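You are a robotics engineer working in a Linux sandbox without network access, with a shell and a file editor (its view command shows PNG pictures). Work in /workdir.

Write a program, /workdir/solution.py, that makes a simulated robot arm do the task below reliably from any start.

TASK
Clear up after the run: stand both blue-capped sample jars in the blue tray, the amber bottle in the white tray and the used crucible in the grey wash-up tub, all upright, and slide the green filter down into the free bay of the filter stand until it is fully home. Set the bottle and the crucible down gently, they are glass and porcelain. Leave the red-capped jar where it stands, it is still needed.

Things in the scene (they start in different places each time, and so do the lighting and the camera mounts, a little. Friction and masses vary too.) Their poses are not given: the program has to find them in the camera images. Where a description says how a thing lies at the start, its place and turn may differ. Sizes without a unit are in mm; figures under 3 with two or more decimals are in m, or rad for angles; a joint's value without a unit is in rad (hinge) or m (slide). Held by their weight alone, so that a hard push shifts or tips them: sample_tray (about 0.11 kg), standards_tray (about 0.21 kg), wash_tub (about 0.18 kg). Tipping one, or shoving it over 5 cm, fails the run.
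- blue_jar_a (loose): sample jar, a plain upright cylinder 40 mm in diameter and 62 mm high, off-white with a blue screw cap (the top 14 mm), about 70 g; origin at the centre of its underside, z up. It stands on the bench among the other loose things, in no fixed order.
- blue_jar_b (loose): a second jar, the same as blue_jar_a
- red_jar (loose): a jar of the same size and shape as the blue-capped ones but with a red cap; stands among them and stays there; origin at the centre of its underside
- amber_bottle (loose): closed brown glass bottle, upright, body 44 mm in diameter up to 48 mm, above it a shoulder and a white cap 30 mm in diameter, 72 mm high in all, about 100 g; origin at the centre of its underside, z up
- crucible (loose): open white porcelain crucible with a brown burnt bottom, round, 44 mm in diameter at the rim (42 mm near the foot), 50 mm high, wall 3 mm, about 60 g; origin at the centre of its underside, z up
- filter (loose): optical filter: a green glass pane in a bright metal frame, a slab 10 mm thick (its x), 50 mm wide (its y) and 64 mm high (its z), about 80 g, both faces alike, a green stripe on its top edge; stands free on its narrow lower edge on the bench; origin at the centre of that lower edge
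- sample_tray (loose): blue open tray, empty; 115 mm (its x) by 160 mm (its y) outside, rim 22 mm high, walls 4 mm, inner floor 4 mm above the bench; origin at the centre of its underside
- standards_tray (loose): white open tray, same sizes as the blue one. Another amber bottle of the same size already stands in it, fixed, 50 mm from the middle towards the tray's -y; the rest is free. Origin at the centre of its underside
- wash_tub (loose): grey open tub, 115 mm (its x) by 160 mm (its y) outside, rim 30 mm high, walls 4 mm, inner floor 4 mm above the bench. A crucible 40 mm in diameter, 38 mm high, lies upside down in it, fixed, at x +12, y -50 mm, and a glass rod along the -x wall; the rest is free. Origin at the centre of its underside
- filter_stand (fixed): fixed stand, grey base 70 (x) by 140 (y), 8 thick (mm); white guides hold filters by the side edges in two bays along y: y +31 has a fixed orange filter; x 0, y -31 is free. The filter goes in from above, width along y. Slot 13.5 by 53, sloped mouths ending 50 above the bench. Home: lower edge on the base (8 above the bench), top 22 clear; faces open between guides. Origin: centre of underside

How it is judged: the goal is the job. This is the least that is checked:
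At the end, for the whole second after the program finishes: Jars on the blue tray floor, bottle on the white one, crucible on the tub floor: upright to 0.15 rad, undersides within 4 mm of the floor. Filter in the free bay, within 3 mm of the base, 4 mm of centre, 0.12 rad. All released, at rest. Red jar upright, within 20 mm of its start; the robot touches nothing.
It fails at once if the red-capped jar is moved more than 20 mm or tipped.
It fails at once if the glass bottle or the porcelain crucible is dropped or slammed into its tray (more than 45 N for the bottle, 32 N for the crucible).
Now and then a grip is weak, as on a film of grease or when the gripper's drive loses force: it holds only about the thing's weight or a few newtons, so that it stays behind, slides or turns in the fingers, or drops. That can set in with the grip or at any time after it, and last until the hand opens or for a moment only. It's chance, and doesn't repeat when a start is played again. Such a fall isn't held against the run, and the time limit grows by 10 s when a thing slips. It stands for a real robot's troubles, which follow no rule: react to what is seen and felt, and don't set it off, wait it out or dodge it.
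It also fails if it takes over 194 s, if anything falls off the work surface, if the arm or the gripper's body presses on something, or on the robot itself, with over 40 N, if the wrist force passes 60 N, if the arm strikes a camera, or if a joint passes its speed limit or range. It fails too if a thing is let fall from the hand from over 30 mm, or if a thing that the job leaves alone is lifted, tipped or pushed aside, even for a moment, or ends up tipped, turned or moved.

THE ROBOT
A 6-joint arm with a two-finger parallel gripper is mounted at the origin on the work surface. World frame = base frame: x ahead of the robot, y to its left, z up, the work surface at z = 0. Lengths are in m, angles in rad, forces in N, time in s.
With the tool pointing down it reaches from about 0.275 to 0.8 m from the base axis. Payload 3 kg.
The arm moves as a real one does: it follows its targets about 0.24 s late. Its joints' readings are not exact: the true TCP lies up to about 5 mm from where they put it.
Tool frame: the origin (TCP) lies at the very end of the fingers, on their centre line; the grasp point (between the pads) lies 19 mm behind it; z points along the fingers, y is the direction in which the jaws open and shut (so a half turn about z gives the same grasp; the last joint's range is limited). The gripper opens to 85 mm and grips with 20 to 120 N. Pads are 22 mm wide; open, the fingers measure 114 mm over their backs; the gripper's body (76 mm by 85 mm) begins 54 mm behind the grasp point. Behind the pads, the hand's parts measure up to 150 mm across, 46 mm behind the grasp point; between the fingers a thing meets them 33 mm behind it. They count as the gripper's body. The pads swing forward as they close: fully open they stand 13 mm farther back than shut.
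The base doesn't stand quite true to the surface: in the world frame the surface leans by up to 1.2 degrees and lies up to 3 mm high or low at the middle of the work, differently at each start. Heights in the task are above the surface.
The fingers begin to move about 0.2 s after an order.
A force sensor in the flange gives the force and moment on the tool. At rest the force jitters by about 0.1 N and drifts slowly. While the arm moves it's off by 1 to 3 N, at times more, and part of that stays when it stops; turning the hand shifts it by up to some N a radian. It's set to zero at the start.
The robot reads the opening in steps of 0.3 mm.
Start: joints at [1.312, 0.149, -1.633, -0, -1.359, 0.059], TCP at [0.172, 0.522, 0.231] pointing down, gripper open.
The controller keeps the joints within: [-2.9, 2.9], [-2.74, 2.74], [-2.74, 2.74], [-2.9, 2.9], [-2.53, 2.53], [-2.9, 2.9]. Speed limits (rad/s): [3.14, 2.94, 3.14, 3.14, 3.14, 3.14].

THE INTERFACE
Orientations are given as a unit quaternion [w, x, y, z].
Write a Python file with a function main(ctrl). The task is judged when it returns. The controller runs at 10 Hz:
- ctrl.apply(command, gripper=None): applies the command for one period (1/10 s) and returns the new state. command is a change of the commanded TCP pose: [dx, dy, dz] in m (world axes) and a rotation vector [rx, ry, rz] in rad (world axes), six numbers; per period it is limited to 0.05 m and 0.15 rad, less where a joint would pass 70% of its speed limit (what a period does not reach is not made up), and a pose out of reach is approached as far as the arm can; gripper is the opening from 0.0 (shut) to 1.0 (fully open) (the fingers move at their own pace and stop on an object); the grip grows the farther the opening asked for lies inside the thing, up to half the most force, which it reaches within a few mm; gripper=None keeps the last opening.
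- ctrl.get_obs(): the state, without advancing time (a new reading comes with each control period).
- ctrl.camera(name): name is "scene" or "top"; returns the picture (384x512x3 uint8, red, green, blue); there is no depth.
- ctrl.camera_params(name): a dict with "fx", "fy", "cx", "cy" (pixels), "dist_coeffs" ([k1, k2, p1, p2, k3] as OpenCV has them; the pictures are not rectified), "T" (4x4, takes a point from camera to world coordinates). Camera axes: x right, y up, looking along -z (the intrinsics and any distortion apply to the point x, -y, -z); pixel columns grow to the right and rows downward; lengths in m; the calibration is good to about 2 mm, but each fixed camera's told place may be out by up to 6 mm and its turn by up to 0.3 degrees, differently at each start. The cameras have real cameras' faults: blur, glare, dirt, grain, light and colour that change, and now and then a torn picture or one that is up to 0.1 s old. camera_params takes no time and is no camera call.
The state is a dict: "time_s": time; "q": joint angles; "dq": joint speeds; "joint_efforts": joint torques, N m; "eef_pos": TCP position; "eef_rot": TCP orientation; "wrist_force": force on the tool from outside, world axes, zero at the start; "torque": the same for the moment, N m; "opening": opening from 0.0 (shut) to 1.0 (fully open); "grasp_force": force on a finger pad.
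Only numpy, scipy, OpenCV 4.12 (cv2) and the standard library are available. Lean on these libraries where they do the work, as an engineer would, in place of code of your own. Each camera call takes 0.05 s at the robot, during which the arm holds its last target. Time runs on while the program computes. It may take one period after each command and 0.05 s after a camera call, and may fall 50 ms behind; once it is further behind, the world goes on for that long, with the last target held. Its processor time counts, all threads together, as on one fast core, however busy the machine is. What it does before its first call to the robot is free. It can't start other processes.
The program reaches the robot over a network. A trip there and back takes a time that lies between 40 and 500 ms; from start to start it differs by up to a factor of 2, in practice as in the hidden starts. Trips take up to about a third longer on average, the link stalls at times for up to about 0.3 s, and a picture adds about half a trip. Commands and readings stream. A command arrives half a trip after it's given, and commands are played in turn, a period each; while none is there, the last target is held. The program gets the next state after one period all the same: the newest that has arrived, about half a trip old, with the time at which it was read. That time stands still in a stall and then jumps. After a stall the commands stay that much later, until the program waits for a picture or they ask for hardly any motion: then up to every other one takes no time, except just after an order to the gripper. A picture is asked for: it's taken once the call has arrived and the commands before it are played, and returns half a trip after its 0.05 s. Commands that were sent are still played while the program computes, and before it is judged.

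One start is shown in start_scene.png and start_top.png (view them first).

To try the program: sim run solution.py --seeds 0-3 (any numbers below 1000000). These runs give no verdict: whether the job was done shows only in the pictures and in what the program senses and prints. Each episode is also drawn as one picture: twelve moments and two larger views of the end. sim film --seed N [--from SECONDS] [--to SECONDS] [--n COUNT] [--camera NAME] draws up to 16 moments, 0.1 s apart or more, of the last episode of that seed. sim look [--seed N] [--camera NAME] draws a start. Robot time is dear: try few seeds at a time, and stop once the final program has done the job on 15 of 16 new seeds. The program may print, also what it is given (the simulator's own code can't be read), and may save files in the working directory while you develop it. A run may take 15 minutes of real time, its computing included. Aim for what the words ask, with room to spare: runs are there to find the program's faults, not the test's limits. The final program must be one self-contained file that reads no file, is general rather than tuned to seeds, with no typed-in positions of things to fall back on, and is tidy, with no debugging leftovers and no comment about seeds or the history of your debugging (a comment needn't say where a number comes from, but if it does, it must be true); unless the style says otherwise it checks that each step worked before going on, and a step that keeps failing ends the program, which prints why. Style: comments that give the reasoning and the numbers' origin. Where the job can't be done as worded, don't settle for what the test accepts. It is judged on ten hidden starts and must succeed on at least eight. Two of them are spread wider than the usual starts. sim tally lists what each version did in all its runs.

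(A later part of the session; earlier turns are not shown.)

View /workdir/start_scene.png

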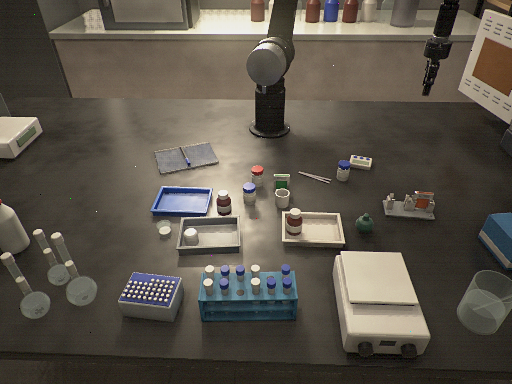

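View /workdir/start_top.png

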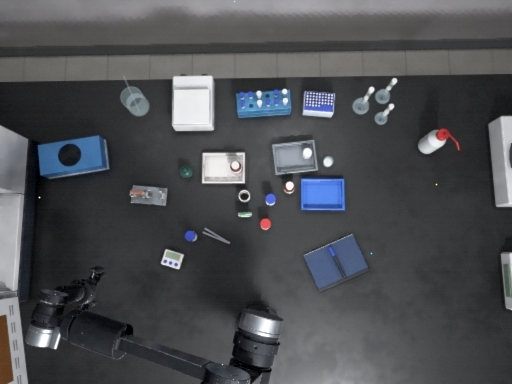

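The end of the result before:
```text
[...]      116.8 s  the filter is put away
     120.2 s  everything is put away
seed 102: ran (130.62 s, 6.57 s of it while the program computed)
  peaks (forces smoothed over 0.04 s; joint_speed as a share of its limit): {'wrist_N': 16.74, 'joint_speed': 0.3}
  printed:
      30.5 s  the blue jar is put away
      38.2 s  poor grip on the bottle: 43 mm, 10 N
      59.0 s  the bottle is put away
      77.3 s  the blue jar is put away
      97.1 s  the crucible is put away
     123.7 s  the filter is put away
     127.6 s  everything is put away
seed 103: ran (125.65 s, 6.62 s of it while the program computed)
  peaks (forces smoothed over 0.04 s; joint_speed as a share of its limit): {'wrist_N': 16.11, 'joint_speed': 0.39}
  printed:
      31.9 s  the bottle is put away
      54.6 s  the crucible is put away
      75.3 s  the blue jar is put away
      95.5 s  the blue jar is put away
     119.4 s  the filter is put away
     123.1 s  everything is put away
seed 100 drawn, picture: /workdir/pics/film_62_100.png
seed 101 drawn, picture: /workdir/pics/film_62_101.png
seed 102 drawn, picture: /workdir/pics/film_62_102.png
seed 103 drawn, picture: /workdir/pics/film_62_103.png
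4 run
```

```bash
cd /workdir; cat > ends.py <<'E'
import cv2,glob,sys,numpy as np
rows=[]
for s in sys.argv[1:]:
    f=max(glob.glob(f'pics/film_*_{s}.png'),key=lambda p:int(p.split('_')[1]));im=cv2.imread(f)
    r=np.hstack([cv2.resize(c,None,fx=2.2,fy=2.2,interpolation=cv2.INTER_CUBIC) for c in(im[805:1005,100:490],im[810:1010,710:1110])])
    cv2.putText(r,s,(5,25),0,.9,(0,255,255),2);rows.append(r)
cv2.imwrite('pics/ends.png',np.vstack(rows))
E
python3 ends.py 100 101 102 103; sim tally | tail -12
```

View /workdir/pics/ends.png

```text
version 6, dev.py: 4 runs, on seeds 2-5; peak wrist force 39 N, highest fall 0 mm, largest shift of a thing to be left alone 0 mm
version 7, tip.py: 1 runs, on seeds 1; peak wrist force 4 N, highest fall 3 mm, largest shift of a thing to be left alone 0 mm
version 8, tip.py: 1 runs, on seeds 1; peak wrist force 61 N, highest fall 3 mm, largest shift of a thing to be left alone 0 mm
version 9, tip.py: 1 runs, on seeds 1; peak wrist force 23 N, highest fall 1 mm, largest shift of a thing to be left alone 0 mm
version 10, dev.py: 8 runs, on seeds 4-11; peak wrist force 42 N, highest fall 2 mm, largest shift of a thing to be left alone 0 mm
version 11, dev.py: 8 runs, on seeds 11-18; peak wrist force 29 N, highest fall 0 mm, largest shift of a thing to be left alone 0 mm
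version 12, tip.py: 2 runs, on seeds 20-21; peak wrist force 14 N, highest fall 3 mm, largest shift of a thing to be left alone 0 mm
version 13, drop.py: 1 runs, on seeds 16; peak wrist force 17 N, highest fall 7 mm, largest shift of a thing to be left alone 0 mm
version 14, tip.py: 2 runs, on seeds 20-21; peak wrist force 24 N, highest fall 3 mm, largest shift of a thing to be left alone 0 mm
version 15, tip.py: 1 runs, on seeds 21; peak wrist force 22 N, highest fall 0 mm, largest shift of a thing to be left alone 0 mm
version 16, tip.py: 1 runs, on seeds 21; peak wrist force 22 N, highest fall 0 mm, largest shift of a thing to be left alone 0 mm
version 17, solution.py as it stands: 4 runs, on seeds 100-103; peak wrist force 25 N, highest fall 0 mm, largest shift of a thing to be left alone 0 mm
```

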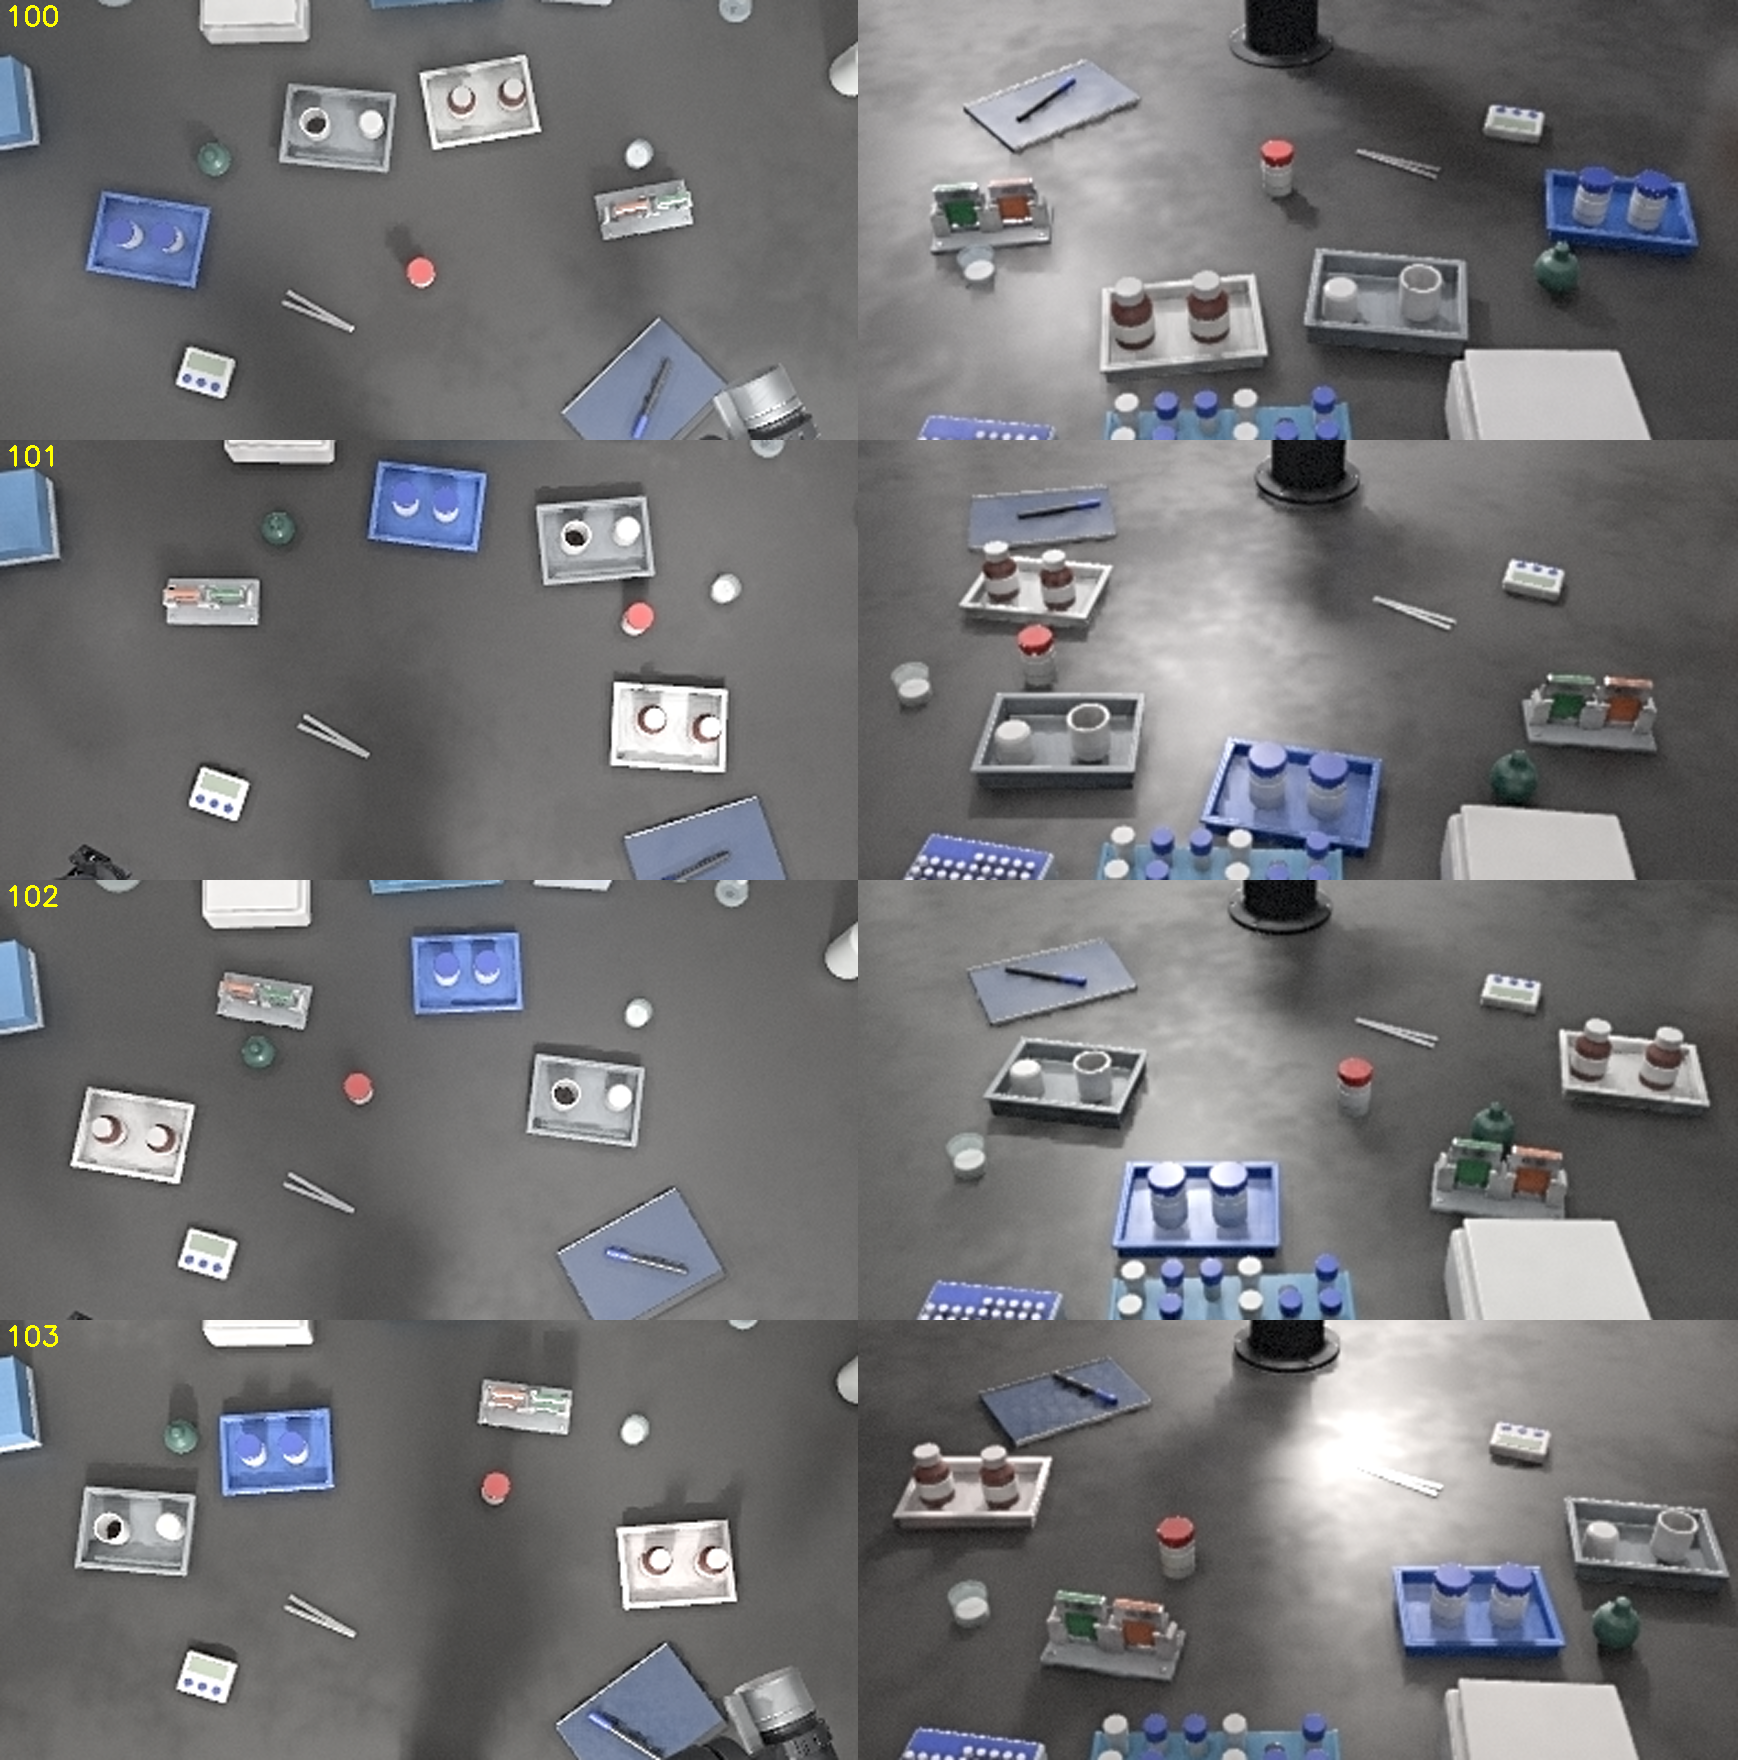

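```bash
cd /workdir; sim run solution.py --seeds 104-107; python3 ends.py 104 105 106 107; sim tally | tail -1
```

View /workdir/pics/ends.png

```text
seed 104: ran (121.7 s, 6.42 s of it while the program computed)
  peaks (forces smoothed over 0.04 s; joint_speed as a share of its limit): {'wrist_N': 20.3, 'joint_speed': 0.43}
  printed:
      30.9 s  the crucible is put away
      48.3 s  the blue jar is put away
      68.8 s  the blue jar is put away
      90.2 s  the bottle is put away
     116.0 s  the filter is put away
     118.9 s  everything is put away
seed 105: ran (132.7 s, 6.47 s of it while the program computed)
  peaks (forces smoothed over 0.04 s; joint_speed as a share of its limit): {'wrist_N': 18.01, 'joint_speed': 0.35}
  printed:
      32.5 s  the bottle is put away
      52.1 s  the blue jar is put away
      74.3 s  the crucible is put away
      94.1 s  the blue jar is put away
     126.7 s  the filter is put away
     129.8 s  everything is put away
seed 106: ran (128.51 s, 6.48 s of it while the program computed)
  peaks (forces smoothed over 0.04 s; joint_speed as a share of its limit): {'wrist_N': 22.02, 'joint_speed': 0.41}
  printed:
      28.8 s  the blue jar is put away
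      47.4 s  the blue jar is put away
      54.8 s  poor grip on the crucible: 42 mm, 27 N
      74.2 s  the crucible is put away
      81.2 s  poor grip on the bottle: 43 mm, 23 N
      96.9 s  the bottle is put away
     121.8 s  the filter is put away
     125.9 s  everything is put away
seed 107: ran (119.36 s, 6.58 s of it while the program computed)
  peaks (forces smoothed over 0.04 s; joint_speed as a share of its limit): {'wrist_N': 16.9, 'joint_speed': 0.29}
  printed:
      28.3 s  the blue jar is put away
      46.6 s  the blue jar is put away
      69.3 s  the crucible is put away
      88.2 s  the bottle is put away
     113.7 s  the filter is put away
     116.8 s  everything is put away
seed 104 drawn, picture: /workdir/pics/film_66_104.png
seed 105 drawn, picture: /workdir/pics/film_66_105.png
seed 106 drawn, picture: /workdir/pics/film_66_106.png
seed 107 drawn, picture: /workdir/pics/film_66_107.png
4 run
version 17, solution.py as it stands: 8 runs, on seeds 100-107; peak wrist force 25 N, highest fall 0 mm, largest shift of a thing to be left alone 0 mm
```

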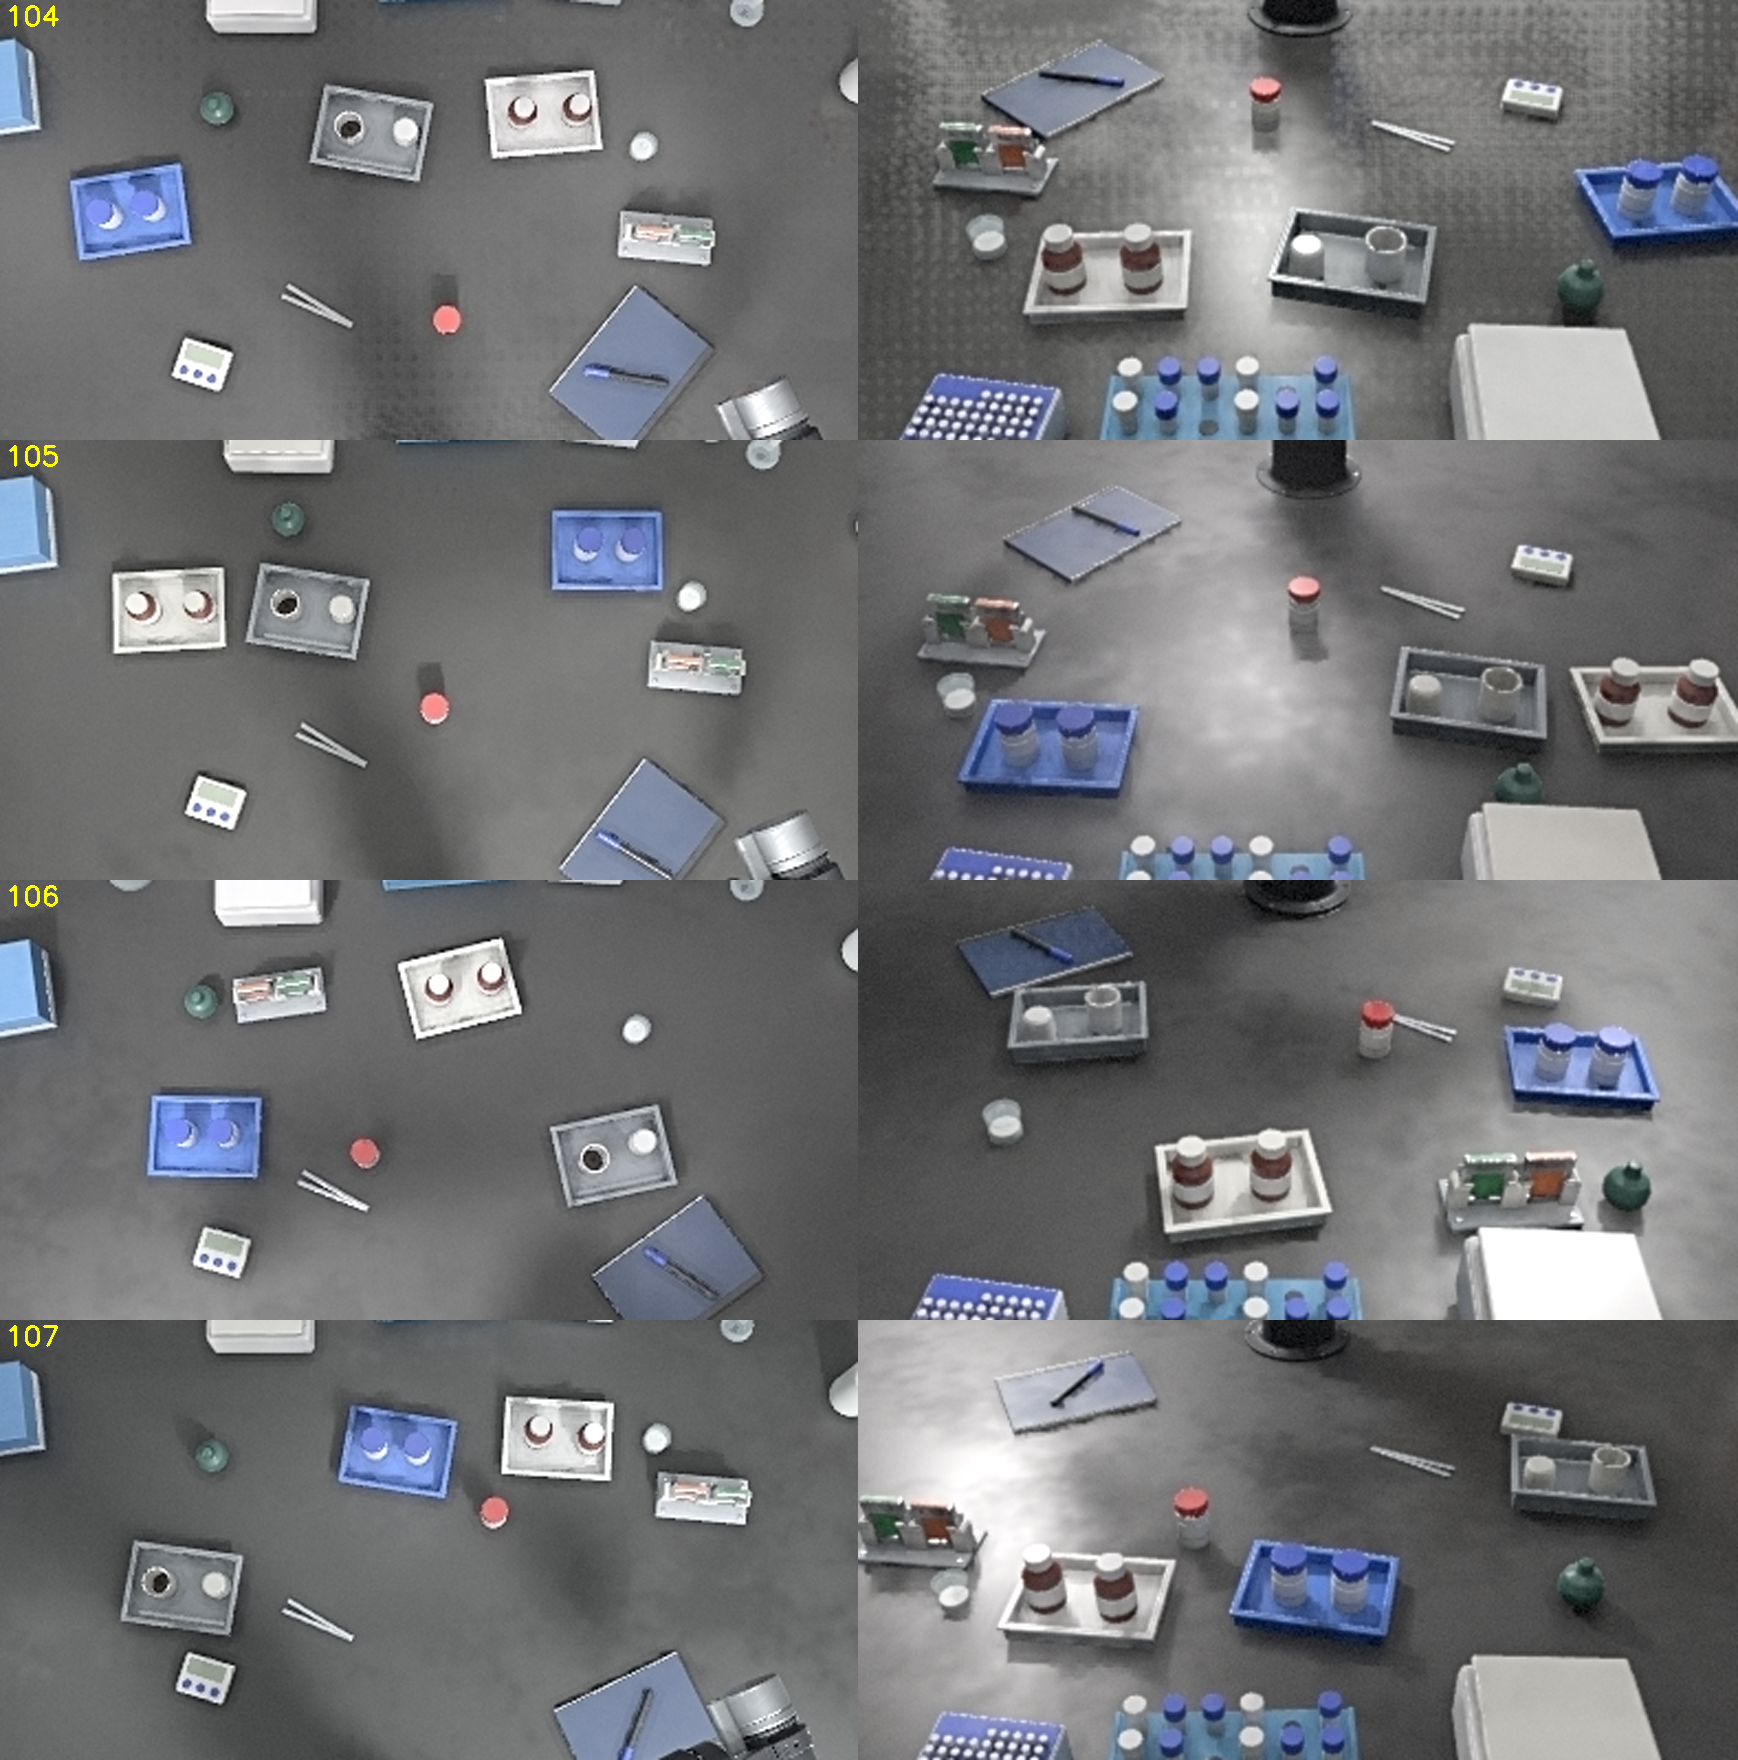

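```bash
cd /workdir; sim run solution.py --seeds 108-111; python3 ends.py 108 109 110 111; sim tally | tail -1
```

View /workdir/pics/ends.png

```text
seed 108: ran (115.6 s, 6.34 s of it while the program computed)
  peaks (forces smoothed over 0.04 s; joint_speed as a share of its limit): {'wrist_N': 20.16, 'joint_speed': 0.34}
  printed:
      29.2 s  the blue jar is put away
      48.8 s  the crucible is put away
      65.4 s  the blue jar is put away
      84.2 s  the bottle is put away
     110.2 s  the filter is put away
     113.0 s  everything is put away
seed 109: ran (127.74 s, 6.24 s of it while the program computed)
  peaks (forces smoothed over 0.04 s; joint_speed as a share of its limit): {'wrist_N': 24.56, 'joint_speed': 0.43}
  printed:
      30.3 s  the crucible is put away
      49.8 s  the blue jar is put away
      72.7 s  the blue jar is put away
      92.7 s  the bottle is put away
      99.5 s  poor grip on the filter: 10 mm, 19 N
     121.9 s  the filter is put away
     124.9 s  everything is put away
seed 110: ran (124.77 s, 6.47 s of it while the program computed)
  peaks (forces smoothed over 0.04 s; joint_speed as a share of its limit): {'wrist_N': 26.15, 'joint_speed': 0.34}
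  printed:
      32.0 s  the crucible is put away
      39.6 s  poor grip on the blue jar: 39 mm, 10 N
      55.1 s  the blue jar is put away
      74.3 s  the blue jar is put away
      94.7 s  the bottle is put away
     118.7 s  the filter is put away
     121.9 s  everything is put away
seed 111: ran (133.42 s, 6.41 s of it while the program computed)
  peaks (forces smoothed over 0.04 s; joint_speed as a share of its limit): {'wrist_N': 21.17, 'joint_speed': 0.37}
  printed:
      18.7 s  poor grip on the bottle: 43 mm, 17 N
      24.1 s  poor grip on the bottle: 43 mm, 26 N
      41.5 s  the bottle is put away
      48.9 s  poor grip on the blue jar: 39 mm, 19 N
      65.4 s  the blue jar is put away
      83.6 s  the blue jar is put away
     102.3 s  the crucible is put away
     127.2 s  the filter is put away
     130.7 s  everything is put away
seed 108 drawn, picture: /workdir/pics/film_70_108.png
seed 109 drawn, picture: /workdir/pics/film_70_109.png
seed 110 drawn, picture: /workdir/pics/film_70_110.png
seed 111 drawn, picture: /workdir/pics/film_70_111.png
4 run
version 17, solution.py as it stands: 12 runs, on seeds 100-111; peak wrist force 26 N, highest fall 0 mm, largest shift of a thing to be left alone 0 mm
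```

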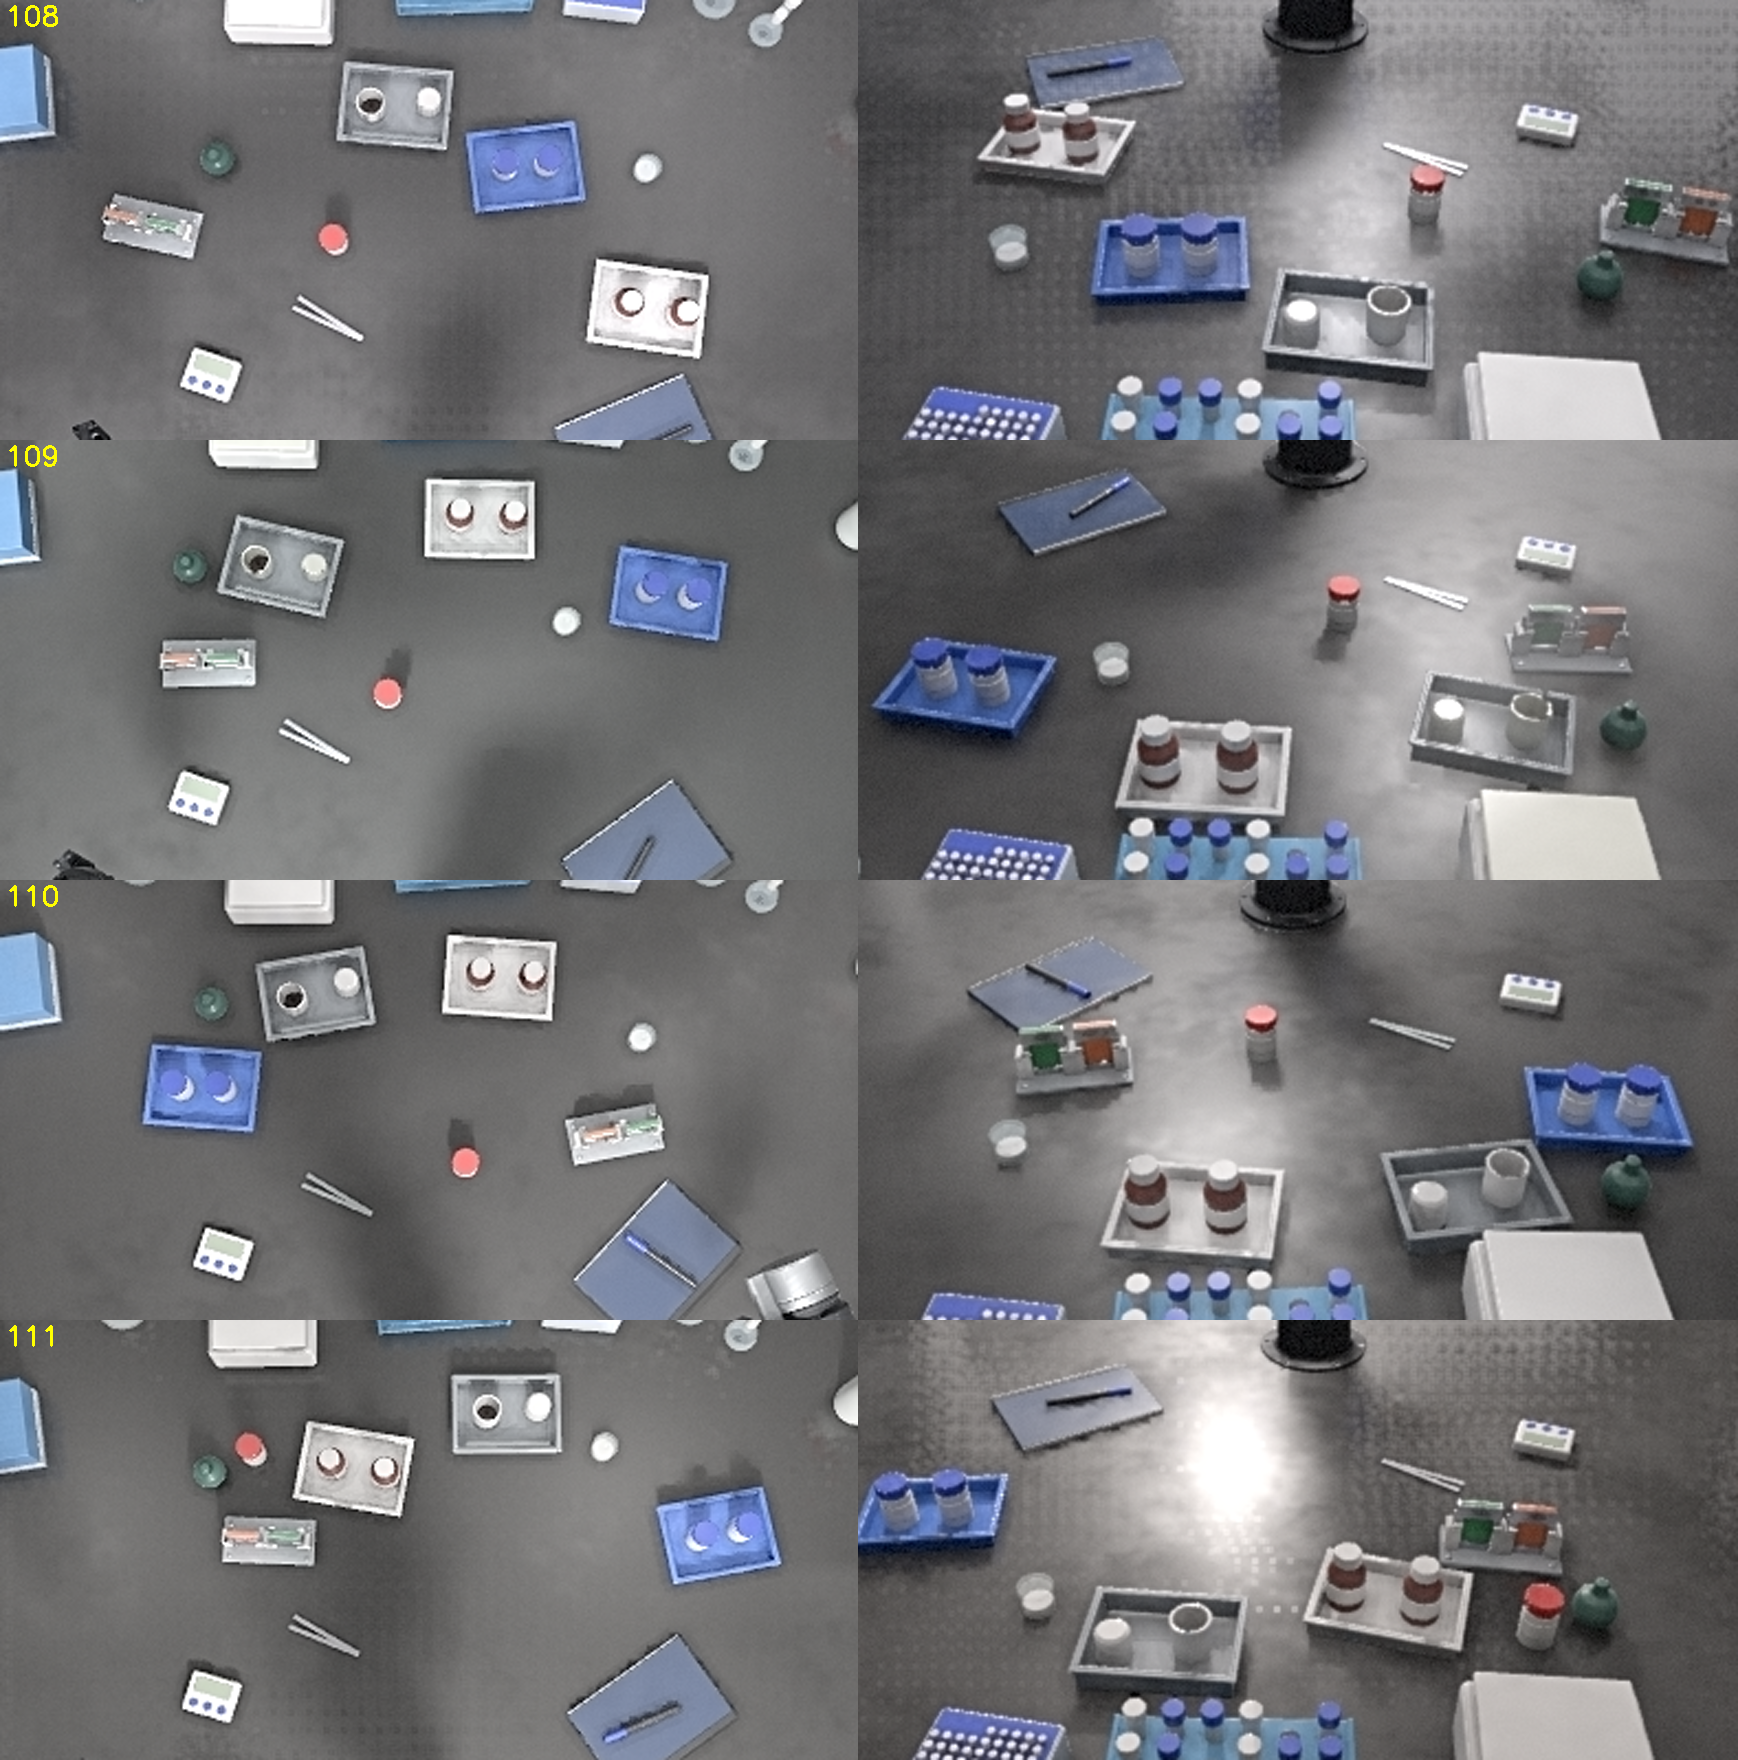

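```bash
cd /workdir; sim run solution.py --seeds 112-115; python3 ends.py 112 113 114 115; sim tally
```

View /workdir/pics/ends.png

```text
seed 112: ran (130.03 s, 5.94 s of it while the program computed)
  peaks (forces smoothed over 0.04 s; joint_speed as a share of its limit): {'wrist_N': 21.3, 'joint_speed': 0.44}
  printed:
      31.3 s  the bottle is put away
      51.4 s  the blue jar is put away
      71.5 s  the blue jar is put away
      78.8 s  poor grip on the crucible: 42 mm, 11 N
      98.9 s  the crucible is put away
     123.3 s  the filter is put away
     127.2 s  everything is put away
seed 113: ran (126.95 s, 6.33 s of it while the program computed)
  peaks (forces smoothed over 0.04 s; joint_speed as a share of its limit): {'wrist_N': 23.76, 'joint_speed': 0.31}
  printed:
      29.1 s  the bottle is put away
      49.7 s  the blue jar is put away
      58.3 s  poor grip on the blue jar: 40 mm, 4 N
      73.4 s  the blue jar is put away
      95.1 s  the crucible is put away
     119.9 s  the filter is put away
     124.2 s  everything is put away
seed 114: ran (121.51 s, 6.02 s of it while the program computed)
  peaks (forces smoothed over 0.04 s; joint_speed as a share of its limit): {'wrist_N': 19.55, 'joint_speed': 0.37}
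  printed:
      32.2 s  the crucible is put away
      51.0 s  the blue jar is put away
      71.6 s  the blue jar is put away
      91.5 s  the bottle is put away
     114.6 s  the filter is put away
     118.8 s  everything is put away
seed 115: ran (125.61 s, 6.15 s of it while the program computed)
  peaks (forces smoothed over 0.04 s; joint_speed as a share of its limit): {'wrist_N': 16.17, 'joint_speed': 0.45}
  printed:
      31.0 s  the blue jar is put away
      49.8 s  the blue jar is put away
      69.3 s  the crucible is put away
      76.1 s  poor grip on the bottle: 42 mm, 32 N
      93.5 s  the bottle is put away
     119.7 s  the filter is put away
     123.1 s  everything is put away
seed 112 drawn, picture: /workdir/pics/film_74_112.png
seed 113 drawn, picture: /workdir/pics/film_74_113.png
seed 114 drawn, picture: /workdir/pics/film_74_114.png
seed 115 drawn, picture: /workdir/pics/film_74_115.png
4 run
versions 1-5: 28 runs
version 6, dev.py: 4 runs, on seeds 2-5; peak wrist force 39 N, highest fall 0 mm, largest shift of a thing to be left alone 0 mm
version 7, tip.py: 1 runs, on seeds 1; peak wrist force 4 N, highest fall 3 mm, largest shift of a thing to be left alone 0 mm
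version 8, tip.py: 1 runs, on seeds 1; peak wrist force 61 N, highest fall 3 mm, largest shift of a thing to be left alone 0 mm
version 9, tip.py: 1 runs, on seeds 1; peak wrist force 23 N, highest fall 1 mm, largest shift of a thing to be left alone 0 mm
version 10, dev.py: 8 runs, on seeds 4-11; peak wrist force 42 N, highest fall 2 mm, largest shift of a thing to be left alone 0 mm
version 11, dev.py: 8 runs, on seeds 11-18; peak wrist force 29 N, highest fall 0 mm, largest shift of a thing to be left alone 0 mm
version 12, tip.py: 2 runs, on seeds 20-21; peak wrist force 14 N, highest fall 3 mm, largest shift of a thing to be left alone 0 mm
version 13, drop.py: 1 runs, on seeds 16; peak wrist force 17 N, highest fall 7 mm, largest shift of a thing to be left alone 0 mm
version 14, tip.py: 2 runs, on seeds 20-21; peak wrist force 24 N, highest fall 3 mm, largest shift of a thing to be left alone 0 mm
version 15, tip.py: 1 runs, on seeds 21; peak wrist force 22 N, highest fall 0 mm, largest shift of a thing to be left alone 0 mm
version 16, tip.py: 1 runs, on seeds 21; peak wrist force 22 N, highest fall 0 mm, largest shift of a thing to be left alone 0 mm
version 17, solution.py as it stands: 16 runs, on seeds 100-115; peak wrist force 26 N, highest fall 0 mm, largest shift of a thing to be left alone 0 mm
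```

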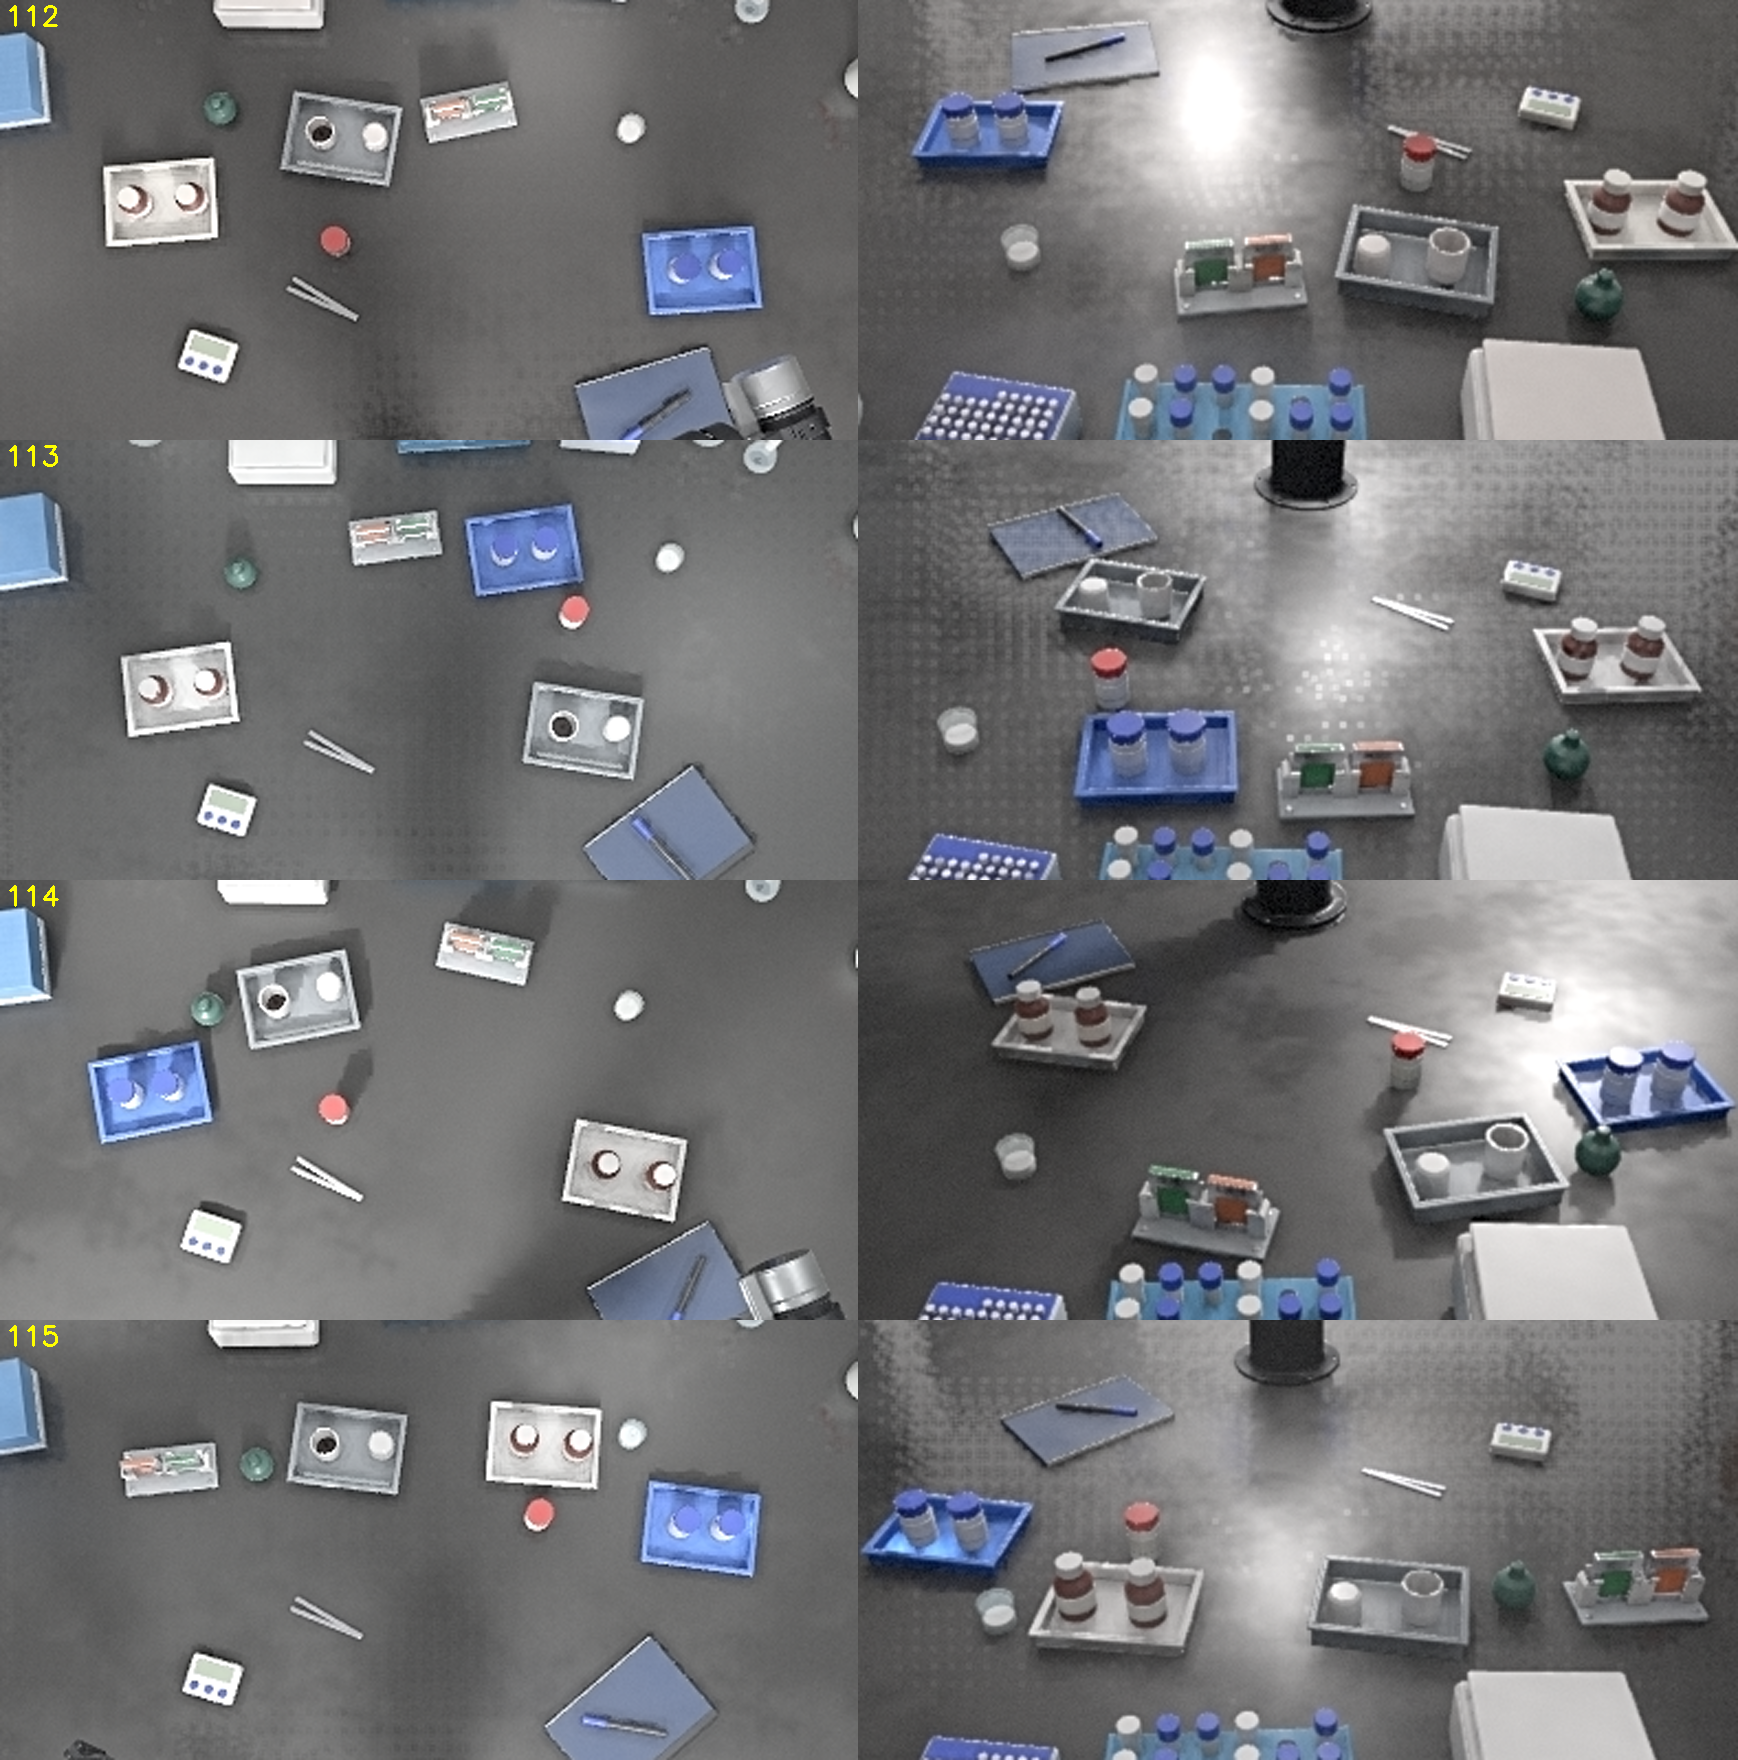

